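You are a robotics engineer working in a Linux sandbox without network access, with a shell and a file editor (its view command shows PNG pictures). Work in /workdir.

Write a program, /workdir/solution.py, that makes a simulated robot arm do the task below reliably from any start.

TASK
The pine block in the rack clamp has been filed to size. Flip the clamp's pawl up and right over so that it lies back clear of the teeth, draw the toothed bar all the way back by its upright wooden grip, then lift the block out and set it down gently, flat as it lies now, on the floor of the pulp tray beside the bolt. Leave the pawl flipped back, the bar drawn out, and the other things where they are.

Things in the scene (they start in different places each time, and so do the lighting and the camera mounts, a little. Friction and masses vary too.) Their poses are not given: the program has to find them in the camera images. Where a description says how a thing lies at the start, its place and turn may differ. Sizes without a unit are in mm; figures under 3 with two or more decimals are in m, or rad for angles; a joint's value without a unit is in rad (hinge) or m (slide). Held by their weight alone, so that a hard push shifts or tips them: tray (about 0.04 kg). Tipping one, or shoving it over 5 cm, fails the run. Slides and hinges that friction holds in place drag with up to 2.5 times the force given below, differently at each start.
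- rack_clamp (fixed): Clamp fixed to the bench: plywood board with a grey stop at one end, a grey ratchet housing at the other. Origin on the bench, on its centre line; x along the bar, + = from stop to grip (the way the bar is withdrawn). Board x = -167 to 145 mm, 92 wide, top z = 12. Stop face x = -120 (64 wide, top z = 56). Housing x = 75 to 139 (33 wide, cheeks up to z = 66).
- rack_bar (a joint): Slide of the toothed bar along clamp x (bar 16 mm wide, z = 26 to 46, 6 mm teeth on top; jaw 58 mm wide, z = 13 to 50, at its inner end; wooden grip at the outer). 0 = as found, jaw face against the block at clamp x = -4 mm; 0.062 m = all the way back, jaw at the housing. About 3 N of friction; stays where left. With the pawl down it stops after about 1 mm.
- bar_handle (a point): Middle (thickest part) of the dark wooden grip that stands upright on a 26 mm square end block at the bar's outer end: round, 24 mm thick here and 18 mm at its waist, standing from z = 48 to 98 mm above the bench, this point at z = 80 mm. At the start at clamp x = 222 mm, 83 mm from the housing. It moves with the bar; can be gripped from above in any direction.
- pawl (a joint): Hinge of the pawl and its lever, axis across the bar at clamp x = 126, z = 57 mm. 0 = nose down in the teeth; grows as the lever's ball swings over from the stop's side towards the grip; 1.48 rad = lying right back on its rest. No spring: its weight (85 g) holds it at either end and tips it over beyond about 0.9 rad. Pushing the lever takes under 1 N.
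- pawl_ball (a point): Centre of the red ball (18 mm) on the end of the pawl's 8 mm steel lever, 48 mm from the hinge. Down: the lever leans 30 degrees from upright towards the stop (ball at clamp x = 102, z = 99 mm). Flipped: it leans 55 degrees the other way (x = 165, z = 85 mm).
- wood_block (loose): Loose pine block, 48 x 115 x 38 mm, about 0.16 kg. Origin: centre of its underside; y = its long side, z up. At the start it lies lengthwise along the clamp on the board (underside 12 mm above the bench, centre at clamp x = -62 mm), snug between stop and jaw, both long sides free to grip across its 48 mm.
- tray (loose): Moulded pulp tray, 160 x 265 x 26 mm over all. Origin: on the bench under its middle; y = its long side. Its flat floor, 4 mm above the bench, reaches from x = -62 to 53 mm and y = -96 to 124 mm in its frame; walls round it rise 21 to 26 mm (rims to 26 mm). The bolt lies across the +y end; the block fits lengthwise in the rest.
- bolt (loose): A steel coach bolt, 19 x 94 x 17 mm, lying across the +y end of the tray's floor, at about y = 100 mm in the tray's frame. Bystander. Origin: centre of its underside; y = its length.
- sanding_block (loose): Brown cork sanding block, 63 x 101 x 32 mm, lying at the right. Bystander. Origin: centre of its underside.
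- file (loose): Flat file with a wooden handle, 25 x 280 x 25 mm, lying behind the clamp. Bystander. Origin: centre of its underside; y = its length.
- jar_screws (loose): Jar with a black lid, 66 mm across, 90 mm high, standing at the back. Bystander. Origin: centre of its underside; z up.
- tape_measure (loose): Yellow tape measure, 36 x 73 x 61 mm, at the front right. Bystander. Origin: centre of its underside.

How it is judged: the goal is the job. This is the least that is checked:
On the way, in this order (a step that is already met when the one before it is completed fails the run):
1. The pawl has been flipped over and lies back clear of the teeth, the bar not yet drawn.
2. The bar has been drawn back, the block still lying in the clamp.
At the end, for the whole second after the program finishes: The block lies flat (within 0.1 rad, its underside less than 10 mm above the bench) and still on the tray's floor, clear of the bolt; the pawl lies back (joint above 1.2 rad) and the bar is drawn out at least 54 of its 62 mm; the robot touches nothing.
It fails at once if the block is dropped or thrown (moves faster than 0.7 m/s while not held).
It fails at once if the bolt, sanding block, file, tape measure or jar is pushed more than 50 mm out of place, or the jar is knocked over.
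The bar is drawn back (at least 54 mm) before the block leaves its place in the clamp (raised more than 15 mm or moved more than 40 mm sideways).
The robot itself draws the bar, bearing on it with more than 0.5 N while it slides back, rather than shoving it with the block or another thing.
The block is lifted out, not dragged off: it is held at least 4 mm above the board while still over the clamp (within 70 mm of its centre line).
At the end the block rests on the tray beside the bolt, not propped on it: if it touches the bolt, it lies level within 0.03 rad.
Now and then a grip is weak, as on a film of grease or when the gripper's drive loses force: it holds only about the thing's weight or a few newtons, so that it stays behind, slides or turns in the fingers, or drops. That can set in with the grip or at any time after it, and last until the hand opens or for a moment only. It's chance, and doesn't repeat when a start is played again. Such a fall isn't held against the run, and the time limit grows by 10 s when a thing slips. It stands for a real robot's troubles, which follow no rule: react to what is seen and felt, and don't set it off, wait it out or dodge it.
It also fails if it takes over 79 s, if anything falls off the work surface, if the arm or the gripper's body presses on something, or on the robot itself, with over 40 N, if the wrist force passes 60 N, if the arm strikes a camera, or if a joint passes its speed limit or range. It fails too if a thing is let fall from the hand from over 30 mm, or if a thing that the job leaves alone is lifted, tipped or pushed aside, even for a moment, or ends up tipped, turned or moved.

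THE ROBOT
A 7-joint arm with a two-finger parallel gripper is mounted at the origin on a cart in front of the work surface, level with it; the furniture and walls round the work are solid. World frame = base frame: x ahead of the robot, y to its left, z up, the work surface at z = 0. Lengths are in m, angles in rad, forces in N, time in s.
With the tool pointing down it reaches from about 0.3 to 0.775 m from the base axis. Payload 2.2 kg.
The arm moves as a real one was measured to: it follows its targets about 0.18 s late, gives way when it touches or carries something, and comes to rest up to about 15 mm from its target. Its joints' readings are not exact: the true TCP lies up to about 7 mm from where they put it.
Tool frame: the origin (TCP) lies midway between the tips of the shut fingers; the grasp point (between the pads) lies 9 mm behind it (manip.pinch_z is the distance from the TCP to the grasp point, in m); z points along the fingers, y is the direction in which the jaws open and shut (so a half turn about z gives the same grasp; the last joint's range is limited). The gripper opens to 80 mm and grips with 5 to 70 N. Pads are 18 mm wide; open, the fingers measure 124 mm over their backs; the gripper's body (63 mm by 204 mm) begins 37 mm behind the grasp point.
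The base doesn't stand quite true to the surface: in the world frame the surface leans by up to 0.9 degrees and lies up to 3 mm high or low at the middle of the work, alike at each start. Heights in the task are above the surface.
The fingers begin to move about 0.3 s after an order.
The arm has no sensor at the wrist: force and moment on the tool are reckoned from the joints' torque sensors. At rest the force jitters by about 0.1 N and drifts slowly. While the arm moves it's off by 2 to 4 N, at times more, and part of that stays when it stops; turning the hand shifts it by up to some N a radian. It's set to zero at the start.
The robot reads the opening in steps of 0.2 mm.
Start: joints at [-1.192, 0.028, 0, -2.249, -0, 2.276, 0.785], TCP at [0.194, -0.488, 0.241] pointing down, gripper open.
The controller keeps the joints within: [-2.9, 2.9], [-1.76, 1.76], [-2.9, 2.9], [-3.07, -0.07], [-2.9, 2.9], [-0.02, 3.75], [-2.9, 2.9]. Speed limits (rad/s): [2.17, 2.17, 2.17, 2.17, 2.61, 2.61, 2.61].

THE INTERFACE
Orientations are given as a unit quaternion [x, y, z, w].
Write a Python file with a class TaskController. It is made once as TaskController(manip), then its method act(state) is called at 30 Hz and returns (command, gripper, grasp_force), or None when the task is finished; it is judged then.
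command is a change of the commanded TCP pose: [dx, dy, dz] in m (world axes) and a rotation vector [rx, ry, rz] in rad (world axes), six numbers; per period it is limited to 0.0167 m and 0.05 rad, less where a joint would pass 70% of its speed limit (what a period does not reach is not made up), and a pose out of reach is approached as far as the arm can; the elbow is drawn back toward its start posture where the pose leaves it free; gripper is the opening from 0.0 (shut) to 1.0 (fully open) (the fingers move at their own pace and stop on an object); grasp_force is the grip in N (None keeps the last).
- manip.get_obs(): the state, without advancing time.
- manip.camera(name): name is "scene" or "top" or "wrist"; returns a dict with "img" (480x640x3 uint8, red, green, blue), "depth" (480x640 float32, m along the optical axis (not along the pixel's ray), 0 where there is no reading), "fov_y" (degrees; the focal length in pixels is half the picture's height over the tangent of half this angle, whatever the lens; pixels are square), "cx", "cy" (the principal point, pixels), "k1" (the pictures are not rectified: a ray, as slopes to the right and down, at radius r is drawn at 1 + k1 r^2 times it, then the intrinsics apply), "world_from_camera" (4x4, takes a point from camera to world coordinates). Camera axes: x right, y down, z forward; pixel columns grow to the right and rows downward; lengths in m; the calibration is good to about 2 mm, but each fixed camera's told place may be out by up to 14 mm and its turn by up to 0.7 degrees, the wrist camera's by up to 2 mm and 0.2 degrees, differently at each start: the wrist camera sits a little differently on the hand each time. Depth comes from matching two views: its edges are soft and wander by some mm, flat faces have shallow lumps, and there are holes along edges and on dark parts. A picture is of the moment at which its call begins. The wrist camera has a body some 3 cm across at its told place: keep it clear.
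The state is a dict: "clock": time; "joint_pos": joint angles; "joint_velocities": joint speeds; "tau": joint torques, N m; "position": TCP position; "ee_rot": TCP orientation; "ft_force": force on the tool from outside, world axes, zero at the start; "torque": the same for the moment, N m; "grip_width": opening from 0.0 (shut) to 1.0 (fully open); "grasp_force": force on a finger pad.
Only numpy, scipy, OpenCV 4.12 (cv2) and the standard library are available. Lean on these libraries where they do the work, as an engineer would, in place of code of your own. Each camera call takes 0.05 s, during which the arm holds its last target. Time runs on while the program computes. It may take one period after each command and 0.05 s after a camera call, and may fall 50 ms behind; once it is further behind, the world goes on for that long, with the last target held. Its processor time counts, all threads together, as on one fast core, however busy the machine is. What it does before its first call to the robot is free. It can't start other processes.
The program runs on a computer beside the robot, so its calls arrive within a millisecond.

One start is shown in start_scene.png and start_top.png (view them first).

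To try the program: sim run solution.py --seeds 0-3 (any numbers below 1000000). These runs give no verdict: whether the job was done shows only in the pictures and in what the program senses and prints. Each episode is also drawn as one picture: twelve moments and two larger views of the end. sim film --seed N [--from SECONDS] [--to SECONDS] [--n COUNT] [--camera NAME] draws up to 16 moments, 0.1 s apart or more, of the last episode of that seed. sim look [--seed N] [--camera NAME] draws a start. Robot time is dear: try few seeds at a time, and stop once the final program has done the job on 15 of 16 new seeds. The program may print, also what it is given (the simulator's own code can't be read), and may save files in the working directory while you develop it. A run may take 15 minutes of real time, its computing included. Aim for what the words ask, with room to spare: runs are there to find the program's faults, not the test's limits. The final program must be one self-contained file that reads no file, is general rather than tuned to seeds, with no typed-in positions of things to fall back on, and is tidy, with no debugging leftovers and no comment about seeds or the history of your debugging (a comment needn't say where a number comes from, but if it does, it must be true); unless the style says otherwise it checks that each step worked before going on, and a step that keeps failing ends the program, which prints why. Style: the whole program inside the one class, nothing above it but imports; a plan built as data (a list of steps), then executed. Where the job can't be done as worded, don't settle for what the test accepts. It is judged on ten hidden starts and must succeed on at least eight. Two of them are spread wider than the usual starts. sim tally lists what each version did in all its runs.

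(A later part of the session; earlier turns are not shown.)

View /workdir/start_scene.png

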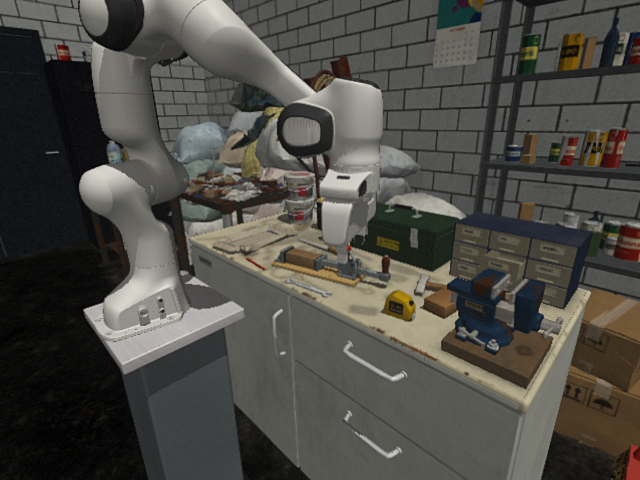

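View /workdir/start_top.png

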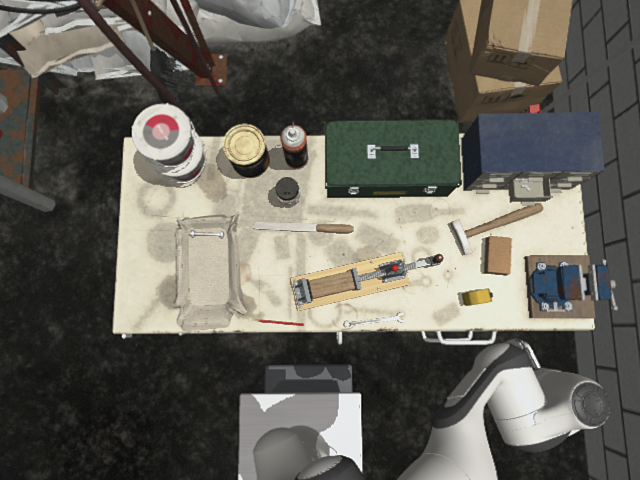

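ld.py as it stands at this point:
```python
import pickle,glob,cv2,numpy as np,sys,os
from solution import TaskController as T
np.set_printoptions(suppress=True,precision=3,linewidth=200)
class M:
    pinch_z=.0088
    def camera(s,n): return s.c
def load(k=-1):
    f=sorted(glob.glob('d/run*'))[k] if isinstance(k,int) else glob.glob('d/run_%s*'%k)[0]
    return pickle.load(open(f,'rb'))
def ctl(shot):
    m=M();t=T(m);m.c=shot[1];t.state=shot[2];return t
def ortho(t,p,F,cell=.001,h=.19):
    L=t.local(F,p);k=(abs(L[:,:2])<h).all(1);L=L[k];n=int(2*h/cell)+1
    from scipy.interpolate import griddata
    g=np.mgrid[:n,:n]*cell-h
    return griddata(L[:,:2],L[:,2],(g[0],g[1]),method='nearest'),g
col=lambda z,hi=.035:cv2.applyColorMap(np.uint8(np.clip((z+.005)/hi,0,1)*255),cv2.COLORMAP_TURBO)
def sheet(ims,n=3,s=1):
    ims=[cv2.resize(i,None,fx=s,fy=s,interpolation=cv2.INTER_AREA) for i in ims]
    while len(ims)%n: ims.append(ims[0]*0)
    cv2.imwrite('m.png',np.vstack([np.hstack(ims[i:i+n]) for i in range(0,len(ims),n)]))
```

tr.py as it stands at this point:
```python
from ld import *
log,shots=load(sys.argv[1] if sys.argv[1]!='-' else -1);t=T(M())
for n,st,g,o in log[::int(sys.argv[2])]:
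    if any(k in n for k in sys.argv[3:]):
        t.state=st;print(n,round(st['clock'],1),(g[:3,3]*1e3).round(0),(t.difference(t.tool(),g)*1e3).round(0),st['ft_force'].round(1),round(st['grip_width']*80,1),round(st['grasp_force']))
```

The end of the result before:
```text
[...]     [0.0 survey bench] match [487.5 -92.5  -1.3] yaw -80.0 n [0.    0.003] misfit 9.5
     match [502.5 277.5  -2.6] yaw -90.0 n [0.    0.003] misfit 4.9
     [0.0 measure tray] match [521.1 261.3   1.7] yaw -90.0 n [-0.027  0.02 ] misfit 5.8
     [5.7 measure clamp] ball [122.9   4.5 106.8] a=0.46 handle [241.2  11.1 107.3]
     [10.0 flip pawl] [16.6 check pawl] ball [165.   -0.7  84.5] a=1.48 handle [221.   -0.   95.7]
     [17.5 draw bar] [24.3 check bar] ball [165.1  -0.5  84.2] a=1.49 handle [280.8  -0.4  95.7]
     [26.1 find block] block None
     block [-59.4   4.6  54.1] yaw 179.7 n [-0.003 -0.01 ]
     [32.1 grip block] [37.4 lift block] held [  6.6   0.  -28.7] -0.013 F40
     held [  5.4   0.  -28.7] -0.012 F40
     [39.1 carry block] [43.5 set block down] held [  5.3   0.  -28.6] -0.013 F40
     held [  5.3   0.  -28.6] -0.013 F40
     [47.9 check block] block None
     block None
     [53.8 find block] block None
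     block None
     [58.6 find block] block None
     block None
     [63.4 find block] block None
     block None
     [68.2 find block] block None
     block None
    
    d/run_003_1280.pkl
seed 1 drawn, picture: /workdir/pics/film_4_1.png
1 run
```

```bash
cd /workdir; python3 - <<'E'
from ld import *
log,shots=load()
ims=[]
for i in(2,4,5,6,7,10,11,12):
    im=shots[i][1]['img']; print(i,shots[i][0],im[230:250,310:330].mean((0,1)))
    m=T.wooden(im.reshape(-1,3).astype(float)).reshape(480,640)
    ims+= [im[...,::-1].copy(),np.dstack([m*np.uint8(255),m*np.uint8(255),(shots[i][1]['depth']==0)*np.uint8(255)])]
sheet(ims,4,.7)
E
python3 tr.py - 5 flip draw grip lift set
```

View /workdir/m.png

```text
2 measure clamp [170.287 169.895 165.368]
4 check bar [156.282 150.887 137.065]
5 find block [155.92  124.888  87.14 ]
6 find block [142.577 115.052  82.067]
7 lift block [118.388  94.69   66.532]
10 set block down [178.218 141.593  97.677]
11 check block [211.91  179.25  112.543]
12 check block [208.27  176.357 110.597]
flip pawl 10.1 [ 502. -285.  193.] [ 1. -2.  1.  4. -4.  0.] [-0.2  7.4  2. ] 80.0 0
flip pawl 10.2 [ 503. -266.  183.] [  1. -21.  11.   9.  -4.  -8.] [-0.3  6.5  1.2] 80.0 0
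flip pawl 10.4 [ 504. -232.  165.] [  5. -44.  24.  14.  -5.  -9.] [1.4 5.1 2.8] 76.6 0
flip pawl 10.6 [ 504. -199.  147.] [  7. -50.  24.  12.  -2.   6.] [2.3 6.2 0.7] 61.1 0
flip pawl 10.7 [ 505. -179.  137.] [  9. -34.  15.   8.  -2.  22.] [1.9 7.  1.7] 44.6 0
flip pawl 10.9 [ 505. -177.  136.] [  9. -10.   2.   2.  -3.  35.] [ 0.   8.7 -0.4] 28.1 0
flip pawl 11.1 [ 505. -177.  136.] [ 7. -3. -2. -0. -4. 32.] [2.3 9.  1.1] 11.4 0
flip pawl 11.2 [ 505. -177.  136.] [ 6. -3. -3.  0. -3. 24.] [0.9 6.5 0.6] 0.5 0
flip pawl 11.4 [ 505. -177.  136.] [ 5. -3. -4.  2. -2. 16.] [2.1 7.1 1.8] 0.5 0
flip pawl 11.6 [ 505. -177.  136.] [ 3. -3. -4.  4. -1.  7.] [2.8 7.1 0.6] 0.5 0
flip pawl 11.7 [ 505. -177.  136.] [ 2. -2. -2.  5. -2. -0.] [ 2.1  7.3 -0.6] 0.5 0
flip pawl 11.9 [ 505. -177.  136.] [ 1. -1. -0.  6. -4. -5.] [ 1.7  6.3 -0.3] 0.5 0
flip pawl 12.1 [ 505. -177.  134.] [-0.  0.  3.  6. -4. -6.] [1.9 5.6 0.9] 0.5 0
flip pawl 12.2 [ 505. -178.  126.] [-1.  1. 10.  4. -3. -5.] [1.5 6.9 1.2] 0.5 0
flip pawl 12.4 [ 505. -178.  114.] [-3.  2. 20.  1. -3. -4.] [1.  6.7 2.7] 0.5 0
flip pawl 12.6 [ 505. -178.  101.] [-4.  4. 25. -4. -1. -4.] [0.  9.5 3.5] 0.5 0
flip pawl 12.7 [ 505. -179.   91.] [-6.  5. 19. -7.  4. -6.] [0.5 8.1 2.8] 0.5 0
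flip pawl 12.9 [ 505. -179.   86.] [ -8.   5.   9.  -8.   9. -13.] [2.1 7.3 0.2] 0.5 0
flip pawl 13.1 [ 505. -179.   86.] [ -8.   4.  -0.  -5.   9. -16.] [0.6 8.2 1.3] 0.5 0
flip pawl 13.2 [ 505. -179.   86.] [ -5.   2.  -2.  -3.   5. -13.] [0.6 8.6 1.4] 0.5 0
flip pawl 13.4 [ 505. -179.   86.] [ -2.  -0.  -0.  -2.  -2. -10.] [0.7 7.4 2.2] 0.5 0
flip pawl 13.6 [ 505. -179.   86.] [ 0. -1.  1. -1. -6. -8.] [1.1 8.3 1.4] 0.5 0
flip pawl 13.7 [ 506. -180.   87.] [ 1.  1.  0.  0. -7. -6.] [1.1 8.9 1. ] 0.5 0
flip pawl 13.9 [ 507. -184.   89.] [-0.  4. -2.  0. -8. -6.] [ 0.6  9.2 -0.5] 0.5 0
flip pawl 14.1 [ 508. -190.   92.] [-1.  8. -4. -2. -9. -4.] [0.4 9.7 1.1] 0.5 0
flip pawl 14.2 [ 510. -197.   96.] [-1.  9. -6. -1. -7. -3.] [1.8 9.8 1.1] 0.5 0
flip pawl 14.4 [ 511. -203.  100.] [-1. 11. -7.  3. -2. -0.] [-4.1 11.4  5. ] 0.5 2
flip pawl 14.6 [ 512. -208.  102.] [-0.  8. -5.  4. -2. -0.] [1.  9.5 0.9] 0.5 0
flip pawl 14.7 [ 513. -210.  103.] [ 1.  2. -3.  3. -3. -1.] [1.8 8.1 1.4] 0.5 0
flip pawl 14.9 [ 513. -211.  103.] [ 1.  0. -1.  2. -2. -1.] [-0.4 10.1  0.8] 0.5 0
flip pawl 15.1 [ 514. -216.  103.] [ 0.  5. -1.  1. -1.  1.] [0.4 8.9 0.7] 0.5 0
flip pawl 15.2 [ 516. -223.  103.] [-1.  9. -0.  0. -1.  1.] [ 0.9  9.4 -0.9] 0.5 0
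flip pawl 15.4 [ 518. -231.  103.] [-3. 11.  2. -1. -1. -0.] [1.1 9.3 0.7] 0.5 0
flip pawl 15.6 [ 519. -238.  103.] [-4.  9.  4. -2. -1. -1.] [ 0.1  7.8 -0.3] 0.5 0
flip pawl 15.7 [ 520. -242.  103.] [-4.  6.  4. -2. -0. -1.] [-0.9  9.6  0.9] 0.5 0
flip pawl 15.9 [ 521. -244.  103.] [-2.  2.  2. -1.  0. -1.] [-1.3  9.6 -0. ] 0.5 0
flip pawl 16.1 [ 521. -244.  103.] [-0. -1. -0. -0.  1. -0.] [-1.   6.9  2.5] 0.5 0
flip pawl 16.2 [ 521. -244.  105.] [ 1. -1. -3.  0.  1.  1.] [-0.8  7.2  2.7] 0.5 0
flip pawl 16.4 [ 521. -244.  121.] [  1.  -1. -19.  -0.   1.   2.] [-0.9  6.8  2.2] 0.5 0
flip pawl 16.6 [ 521. -244.  135.] [  4.  -2. -27.   1.   0.   7.] [0.1 8.2 0.8] 0.5 0
draw bar 17.6 [ 516. -305.  202.] [-0. -2.  5.  3.  0. -1.] [0.9 8.2 0.5] 0.5 0
draw bar 17.8 [ 525. -314.  175.] [-9.  7. 31.  4.  2.  1.] [1.1 9.8 2.9] 0.5 0
draw bar 18.0 [ 537. -324.  142.] [-20.  17.  49.   7.   9.   3.] [-0.6  8.7  1.5] 3.9 0
draw bar 18.1 [ 540. -327.  131.] [-18.  14.  28.   7.  15.   4.] [0.5 6.2 2.7] 19.4 0
draw bar 18.3 [ 540. -327.  131.] [-10.   8.   2.  10.  18.   4.] [ 2.2  7.1 -0.6] 35.9 0
draw bar 18.5 [ 540. -327.  131.] [-5.  4. -4.  7. 13.  3.] [-1.1  7.2  0.5] 41.7 0
draw bar 18.6 [ 540. -327.  131.] [-1.  1. -1.  2.  5.  2.] [0.7 7.8 0.3] 41.9 0
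draw bar 18.8 [ 540. -328.  130.] [ 1. -1.  2. -1.  1.  2.] [ 1.6  7.1 -0.4] 41.9 0
draw bar 19.0 [ 540. -328.  124.] [ 1. -0.  8. -1.  0.  2.] [1.9 6.3 0.4] 41.9 0
draw bar 19.1 [ 540. -328.  113.] [ 1. -0. 16. -2.  1.  1.] [1.2 6.6 1.6] 41.9 0
draw bar 19.3 [ 541. -328.  100.] [-0. -0. 19. -3.  3. -0.] [3.2 8.1 0.6] 41.9 0
draw bar 19.5 [ 541. -329.   89.] [-1.  1. 15. -5.  5.  1.] [1.5 6.3 2.4] 41.9 0
draw bar 19.6 [ 541. -329.   83.] [-2.  2.  7. -5.  7.  1.] [0.1 8.3 1.5] 41.9 0
draw bar 19.8 [ 541. -329.   82.] [-2.  1. -1. -4.  6.  1.] [0.5 6.3 0.8] 41.9 0
draw bar 20.0 [ 541. -329.   82.] [-0. -0. -2. -3.  2.  1.] [0.7 7.  0.9] 41.9 0
draw bar 20.1 [ 541. -329.   82.] [ 1. -1. -1. -3. -2. -0.] [0.3 7.8 0.2] 41.9 0
draw bar 20.3 [ 541. -329.   82.] [ 2. -1. -0. -2. -4. -1.] [-0.2  7.4 -0.2] 41.9 0
draw bar 20.5 [ 541. -329.   82.] [ 2. -1. -0. -1. -4. -1.] [ 0.2  7.5 -0.7] 32.7 0
draw bar 20.6 [ 541. -329.   82.] [ 2. -1. -0. -0. -5. -1.] [-3.1  8.8  2.1] 22.3 40
draw bar 20.8 [ 542. -333.   82.] [ 1.  3. -0.  0. -5. -1.] [-3.3  8.4  2.2] 22.3 40
draw bar 21.0 [ 543. -339.   82.] [-1.  9. -1.  1. -6. -1.] [-2.   9.9  1.6] 22.3 40
draw bar 21.1 [ 545. -346.   83.] [-2. 15. -1.  3. -5. -0.] [-2.  10.5  1.3] 22.3 40
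draw bar 21.3 [ 546. -352.   83.] [-3. 18. -1.  4. -4.  0.] [-1.4 14.5  1.2] 22.3 40
draw bar 21.5 [ 548. -359.   83.] [-3. 18. -1.  4. -5.  0.] [-2.6 14.3  2.6] 22.3 40
draw bar 21.6 [ 549. -365.   83.] [-3. 18. -1.  5. -5. -0.] [-2.5 12.1  1.4] 22.3 40
draw bar 21.8 [ 551. -372.   83.] [-3. 18. -1.  5. -5.  0.] [ 0.  14.2  1.1] 22.3 40
draw bar 22.0 [ 552. -378.   84.] [-3. 18. -1.  6. -5.  0.] [-4.4 12.5 -0.1] 22.3 40
draw bar 22.1 [ 554. -385.   84.] [-3. 18. -1.  7. -6.  0.] [-2.5 12.6  0.9] 22.3 40
draw bar 22.3 [ 555. -391.   84.] [-4. 18. -2.  7. -6.  0.] [-2.6 12.7  2.3] 22.3 40
draw bar 22.5 [ 557. -398.   84.] [-4. 18. -2.  8. -6.  0.] [-3.4 12.1  1. ] 22.3 40
draw bar 22.6 [ 558. -404.   85.] [-4. 18. -2.  9. -6.  0.] [-4.5 14.   2. ] 22.3 40
draw bar 22.8 [ 560. -410.   85.] [-4. 20. -2. 13. -3.  2.] [-3.7 15.9  0.8] 22.3 40
draw bar 23.0 [ 561. -417.   85.] [-6. 26. -2. 21.  4.  6.] [-6.3 21.6  4.8] 22.3 40
draw bar 23.1 [ 560. -409.   84.] [-4. 18. -1. 18.  8.  6.] [-8.9 24.2  5.3] 22.3 40
draw bar 23.3 [ 555. -391.   83.] [-0.  0. -0.  6.  5.  4.] [-7.1 18.3  5.2] 22.3 40
draw bar 23.5 [ 555. -391.   83.] [-0.  0. -0.  6.  5.  4.] [-6.8 16.2  6. ] 22.3 40
draw bar 23.6 [ 555. -391.   83.] [ 0.  0. -0.  6.  5.  4.] [1.3 9.  2.2] 25.7 0
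draw bar 23.8 [ 555. -391.   83.] [ 1. -1.  0.  1.  0.  2.] [1.7 8.4 1.3] 40.0 0
draw bar 24.0 [ 555. -391.   95.] [  1.  -1. -12.   0.  -1.   2.] [2.  8.2 0.8] 41.9 0
draw bar 24.1 [ 555. -391.  118.] [  3.  -2. -32.  -4.  -6.   2.] [0.7 7.6 0.1] 41.9 0
draw bar 24.3 [ 555. -391.  130.] [  7.  -5. -28. -12. -16.   5.] [0.8 8.7 0.2] 41.9 0
grip block 32.3 [474. -47. 294.] [ 0.  0.  7. -1.  1. -2.] [-6.3  9.7  0.3] 80.0 0
grip block 32.4 [475. -48. 273.] [-0.  1. 26.  1.  8. -1.] [-5.9 11.   2.9] 80.0 0
grip block 32.6 [476. -49. 241.] [ 1.  2. 46.  4. 15.  1.] [-5.6  9.3  2.6] 80.0 0
grip block 32.8 [477. -50. 202.] [ 4.  3. 56.  9. 17.  1.] [-6.1 11.8  0. ] 80.0 0
grip block 32.9 [478. -52. 161.] [ 4.  3. 57. 16. 19.  1.] [-4.9 10.   2.9] 80.0 0
grip block 33.1 [479. -53. 124.] [ 4.  4. 53. 23. 20. -0.] [-4.6  9.2 -1. ] 80.0 0
grip block 33.3 [480. -54.  96.] [ 3.  5. 42. 29. 20. -3.] [-5.9 10.   0.5] 80.0 0
grip block 33.4 [481. -55.  80.] [ 3.  5. 26. 34. 20. -5.] [-6.2 10.1  0.4] 80.0 0
grip block 33.6 [481. -55.  77.] [ 2.  4.  8. 36. 20. -7.] [-6.6 10.7 -0.2] 80.0 0
grip block 33.8 [481. -55.  77.] [ 2.  3. -0. 33. 16. -6.] [-3.5 11.1 -0. ] 80.0 0
grip block 33.9 [481. -55.  77.] [ 4.  1.  0. 28.  8. -2.] [-5.7 10.5  0.1] 80.0 0
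grip block 34.1 [481. -55.  77.] [ 5. -0.  0. 22.  4.  4.] [-4.4 10.3  0.1] 80.0 0
grip block 34.3 [481. -55.  77.] [ 4. -1. -0. 16.  2. 10.] [-5.2  9.8  1.1] 80.0 0
grip block 34.4 [481. -55.  77.] [ 3. -1. -1. 11.  2. 18.] [-5.8  9.6  1.5] 80.0 0
grip block 34.6 [481. -55.  77.] [ 1. -1. -2.  6.  2. 22.] [-5.7 10.   1.8] 80.0 0
grip block 34.8 [481. -55.  77.] [ 1. -1. -2.  3.  2. 19.] [-5.6  9.5  0.2] 80.0 0
grip block 34.9 [481. -55.  77.] [ 1. -0. -3.  1.  2. 14.] [-4.5  9.3  0.6] 80.0 0
grip block 35.1 [481. -55.  77.] [ 1. -0. -2. -0.  2.  8.] [-5.1 10.4  1.1] 80.0 0
grip block 35.3 [481. -55.  71.] [ 1.  0.  4. -1.  1.  3.] [-5.2 10.5  1.2] 80.0 0
grip block 35.4 [481. -56.  60.] [-0.  0. 14. -1. -1.  0.] [-5.9  9.5  1.1] 80.0 0
grip block 35.6 [481. -56.  47.] [-3.  1. 23. -1. -4. -1.] [-5.2  9.6  0.2] 80.0 0
grip block 35.8 [482. -56.  35.] [-5.  1. 23. -0. -5. -2.] [-5.4 11.   2.1] 80.0 0
grip block 35.9 [482. -57.  28.] [-8.  1. 15.  1. -2. -1.] [-4.4 10.5  1.6] 80.0 0
grip block 36.1 [482. -57.  27.] [-10.   1.   4.   1.   1.  -1.] [-6.3  9.6 -1.8] 80.0 0
grip block 36.3 [482. -57.  27.] [-8.  1. -1.  1.  1. -1.] [-6.6 11.2  0.9] 80.0 0
grip block 36.4 [482. -57.  27.] [-4.  0. -1. -0. -3. -1.] [-6.1  9.4  0.2] 80.0 0
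grip block 36.6 [482. -57.  27.] [-1.  0.  0. -1. -8. -0.] [-4.4  9.9 -0.9] 80.0 0
grip block 36.8 [482. -57.  27.] [ 0. -0.  0. -1. -9. -0.] [-4.8  9.4 -0.9] 80.0 0
grip block 36.9 [482. -57.  27.] [ 1. -0.  0. -2. -9.  0.] [-5.5  8.7 -0.1] 78.8 0
grip block 37.1 [482. -57.  27.] [ 1. -0. -0. -2. -9.  0.] [-5.5  8.8  0.2] 64.5 0
grip block 37.3 [482. -57.  27.] [ 1. -0. -0. -2. -9.  0.] [-6.1  8.6  0.8] 47.8 1
lift block 37.5 [482. -57.  28.] [ 1. -0. -1. -3. -9.  1.] [-5.   8.8 -0.3] 47.5 40
lift block 37.7 [482. -57.  35.] [ 1. -0. -8. -3. -9.  1.] [-5.6  8.9 -0.5] 47.5 40
lift block 37.8 [482. -57.  43.] [  1.  -0. -16.  -3.  -6.   1.] [-5.6  9.6 -2.2] 47.5 40
lift block 38.0 [482. -57.  45.] [  2.  -1. -15.  -3.  -1.   0.] [-5.  10.1 -3.5] 47.5 40
lift block 38.2 [482. -57.  45.] [  3.  -1. -10.  -4.   0.  -0.] [-4.7 10.9 -2.4] 47.5 40
lift block 38.3 [482. -57.  45.] [ 4. -1. -6. -4.  0. -1.] [-2.9  8.4 -3.6] 47.5 40
lift block 38.5 [482. -57.  45.] [ 4. -1. -4. -4.  1. -1.] [-3.8  9.1 -3.2] 47.5 40
lift block 38.7 [482. -57.  45.] [ 4. -1. -2. -4.  1. -1.] [-3.5 10.  -2.1] 47.5 40
lift block 38.8 [482. -57.  45.] [ 5. -1. -1. -4.  1. -1.] [-4.  11.  -1.8] 47.5 40
lift block 39.0 [482. -57.  45.] [ 4. -1. -0. -4.  1. -1.] [-3.2  9.8 -2.1] 47.5 40
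set block down 43.5 [509. 267.  45.] [-1.  0.  1.  0. -0. -4.] [ 4.2  6.8 -2.7] 47.5 40
set block down 43.8 [509. 267.  37.] [-0.  1.  9.  2.  1. -5.] [ 3.7  5.9 -3.6] 47.5 40
set block down 43.9 [510. 266.  25.] [-1.  1. 15.  3.  1. -6.] [ 1.9  5.3 -0.1] 47.5 40
set block down 44.1 [510. 266.  23.] [-1.  0.  7.  3.  1. -6.] [ 2.7  6.  -0.2] 47.5 40
set block down 44.3 [510. 266.  23.] [-1.  0. -2.  2.  3. -6.] [ 2.8  7.4 -3.6] 47.5 40
set block down 44.4 [510. 266.  23.] [ 0.  1. -3.  3.  2. -6.] [ 1.5  7.7 -2.1] 47.5 40
set block down 44.6 [510. 266.  23.] [ 1.  1. -2.  5. -0. -6.] [ 3.3  6.  -4.3] 47.5 40
set block down 44.8 [510. 266.  23.] [ 2.  2. -2.  5. -1. -6.] [ 3.1  6.1 -5.3] 47.5 40
set block down 44.9 [510. 266.  23.] [ 2.  2. -2.  5. -1. -7.] [ 3.1  5.9 -5.1] 47.5 40
set block down 45.1 [510. 266.  23.] [ 2.  2. -2.  5. -1. -7.] [ 3.1  5.8 -5.1] 47.5 40
set block down 45.3 [510. 266.  23.] [ 2.  2. -2.  5. -1. -7.] [ 3.1  5.8 -4.8] 47.5 40
set block down 45.4 [510. 266.  23.] [ 2.  2. -2.  5. -1. -5.] [ 3.8  6.1 -4.7] 47.5 40
set block down 45.6 [510. 266.  21.] [ 2.  1. -1.  3. -2. -2.] [ 3.   6.  -4.9] 47.5 40
set block down 45.8 [510. 266.  18.] [ 2.  1.  2.  3. -2. -1.] [ 3.1  5.2 -4.5] 47.5 40
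set block down 46.0 [510. 266.  15.] [ 2.  1.  6.  2. -2. -0.] [ 2.3  5.6 -4. ] 47.5 40
set block down 46.1 [510. 266.  12.] [ 2.  1.  9.  2. -1.  0.] [ 2.3  6.1 -4. ] 47.5 40
set block down 46.3 [510. 266.   8.] [ 0.  0. 10.  0.  3.  0.] [ 1.4  7.  -0.8] 47.5 40
set block down 46.5 [510. 266.   6.] [-0. -0.  9. -0.  4.  1.] [ 2.7  6.9 -0.4] 47.5 40
set block down 46.6 [510. 266.   6.] [-0. -0.  9.  0.  4.  1.] [2.3 5.9 0.9] 47.5 40
set block down 46.8 [510. 266.   6.] [-0.  0.  9.  0.  4.  1.] [3.1 6.3 0.7] 50.9 0
set block down 47.0 [510. 266.   6.] [-0. -0.  9.  0.  3.  2.] [3.2 6.5 0.9] 64.0 0
set block down 47.1 [510. 266.  13.] [-0. -0.  2.  0.  3.  3.] [2.9 6.7 0.6] 65.5 0
set block down 47.3 [510. 266.  32.] [  0.  -0. -17.   0.   2.   3.] [ 2.6  6.4 -0.6] 65.5 0
set block down 47.5 [510. 266.  55.] [  3.   2. -34.   5.  -6.   4.] [ 2.6  7.  -0.5] 65.5 0
set block down 47.6 [510. 266.  77.] [  7.   4. -36.   9. -13.   5.] [ 2.8  5.9 -2.6] 65.5 0
set block down 47.8 [510. 266.  89.] [ 10.   6. -22.  12. -14.   5.] [3.1 6.7 1.5] 65.5 0
```

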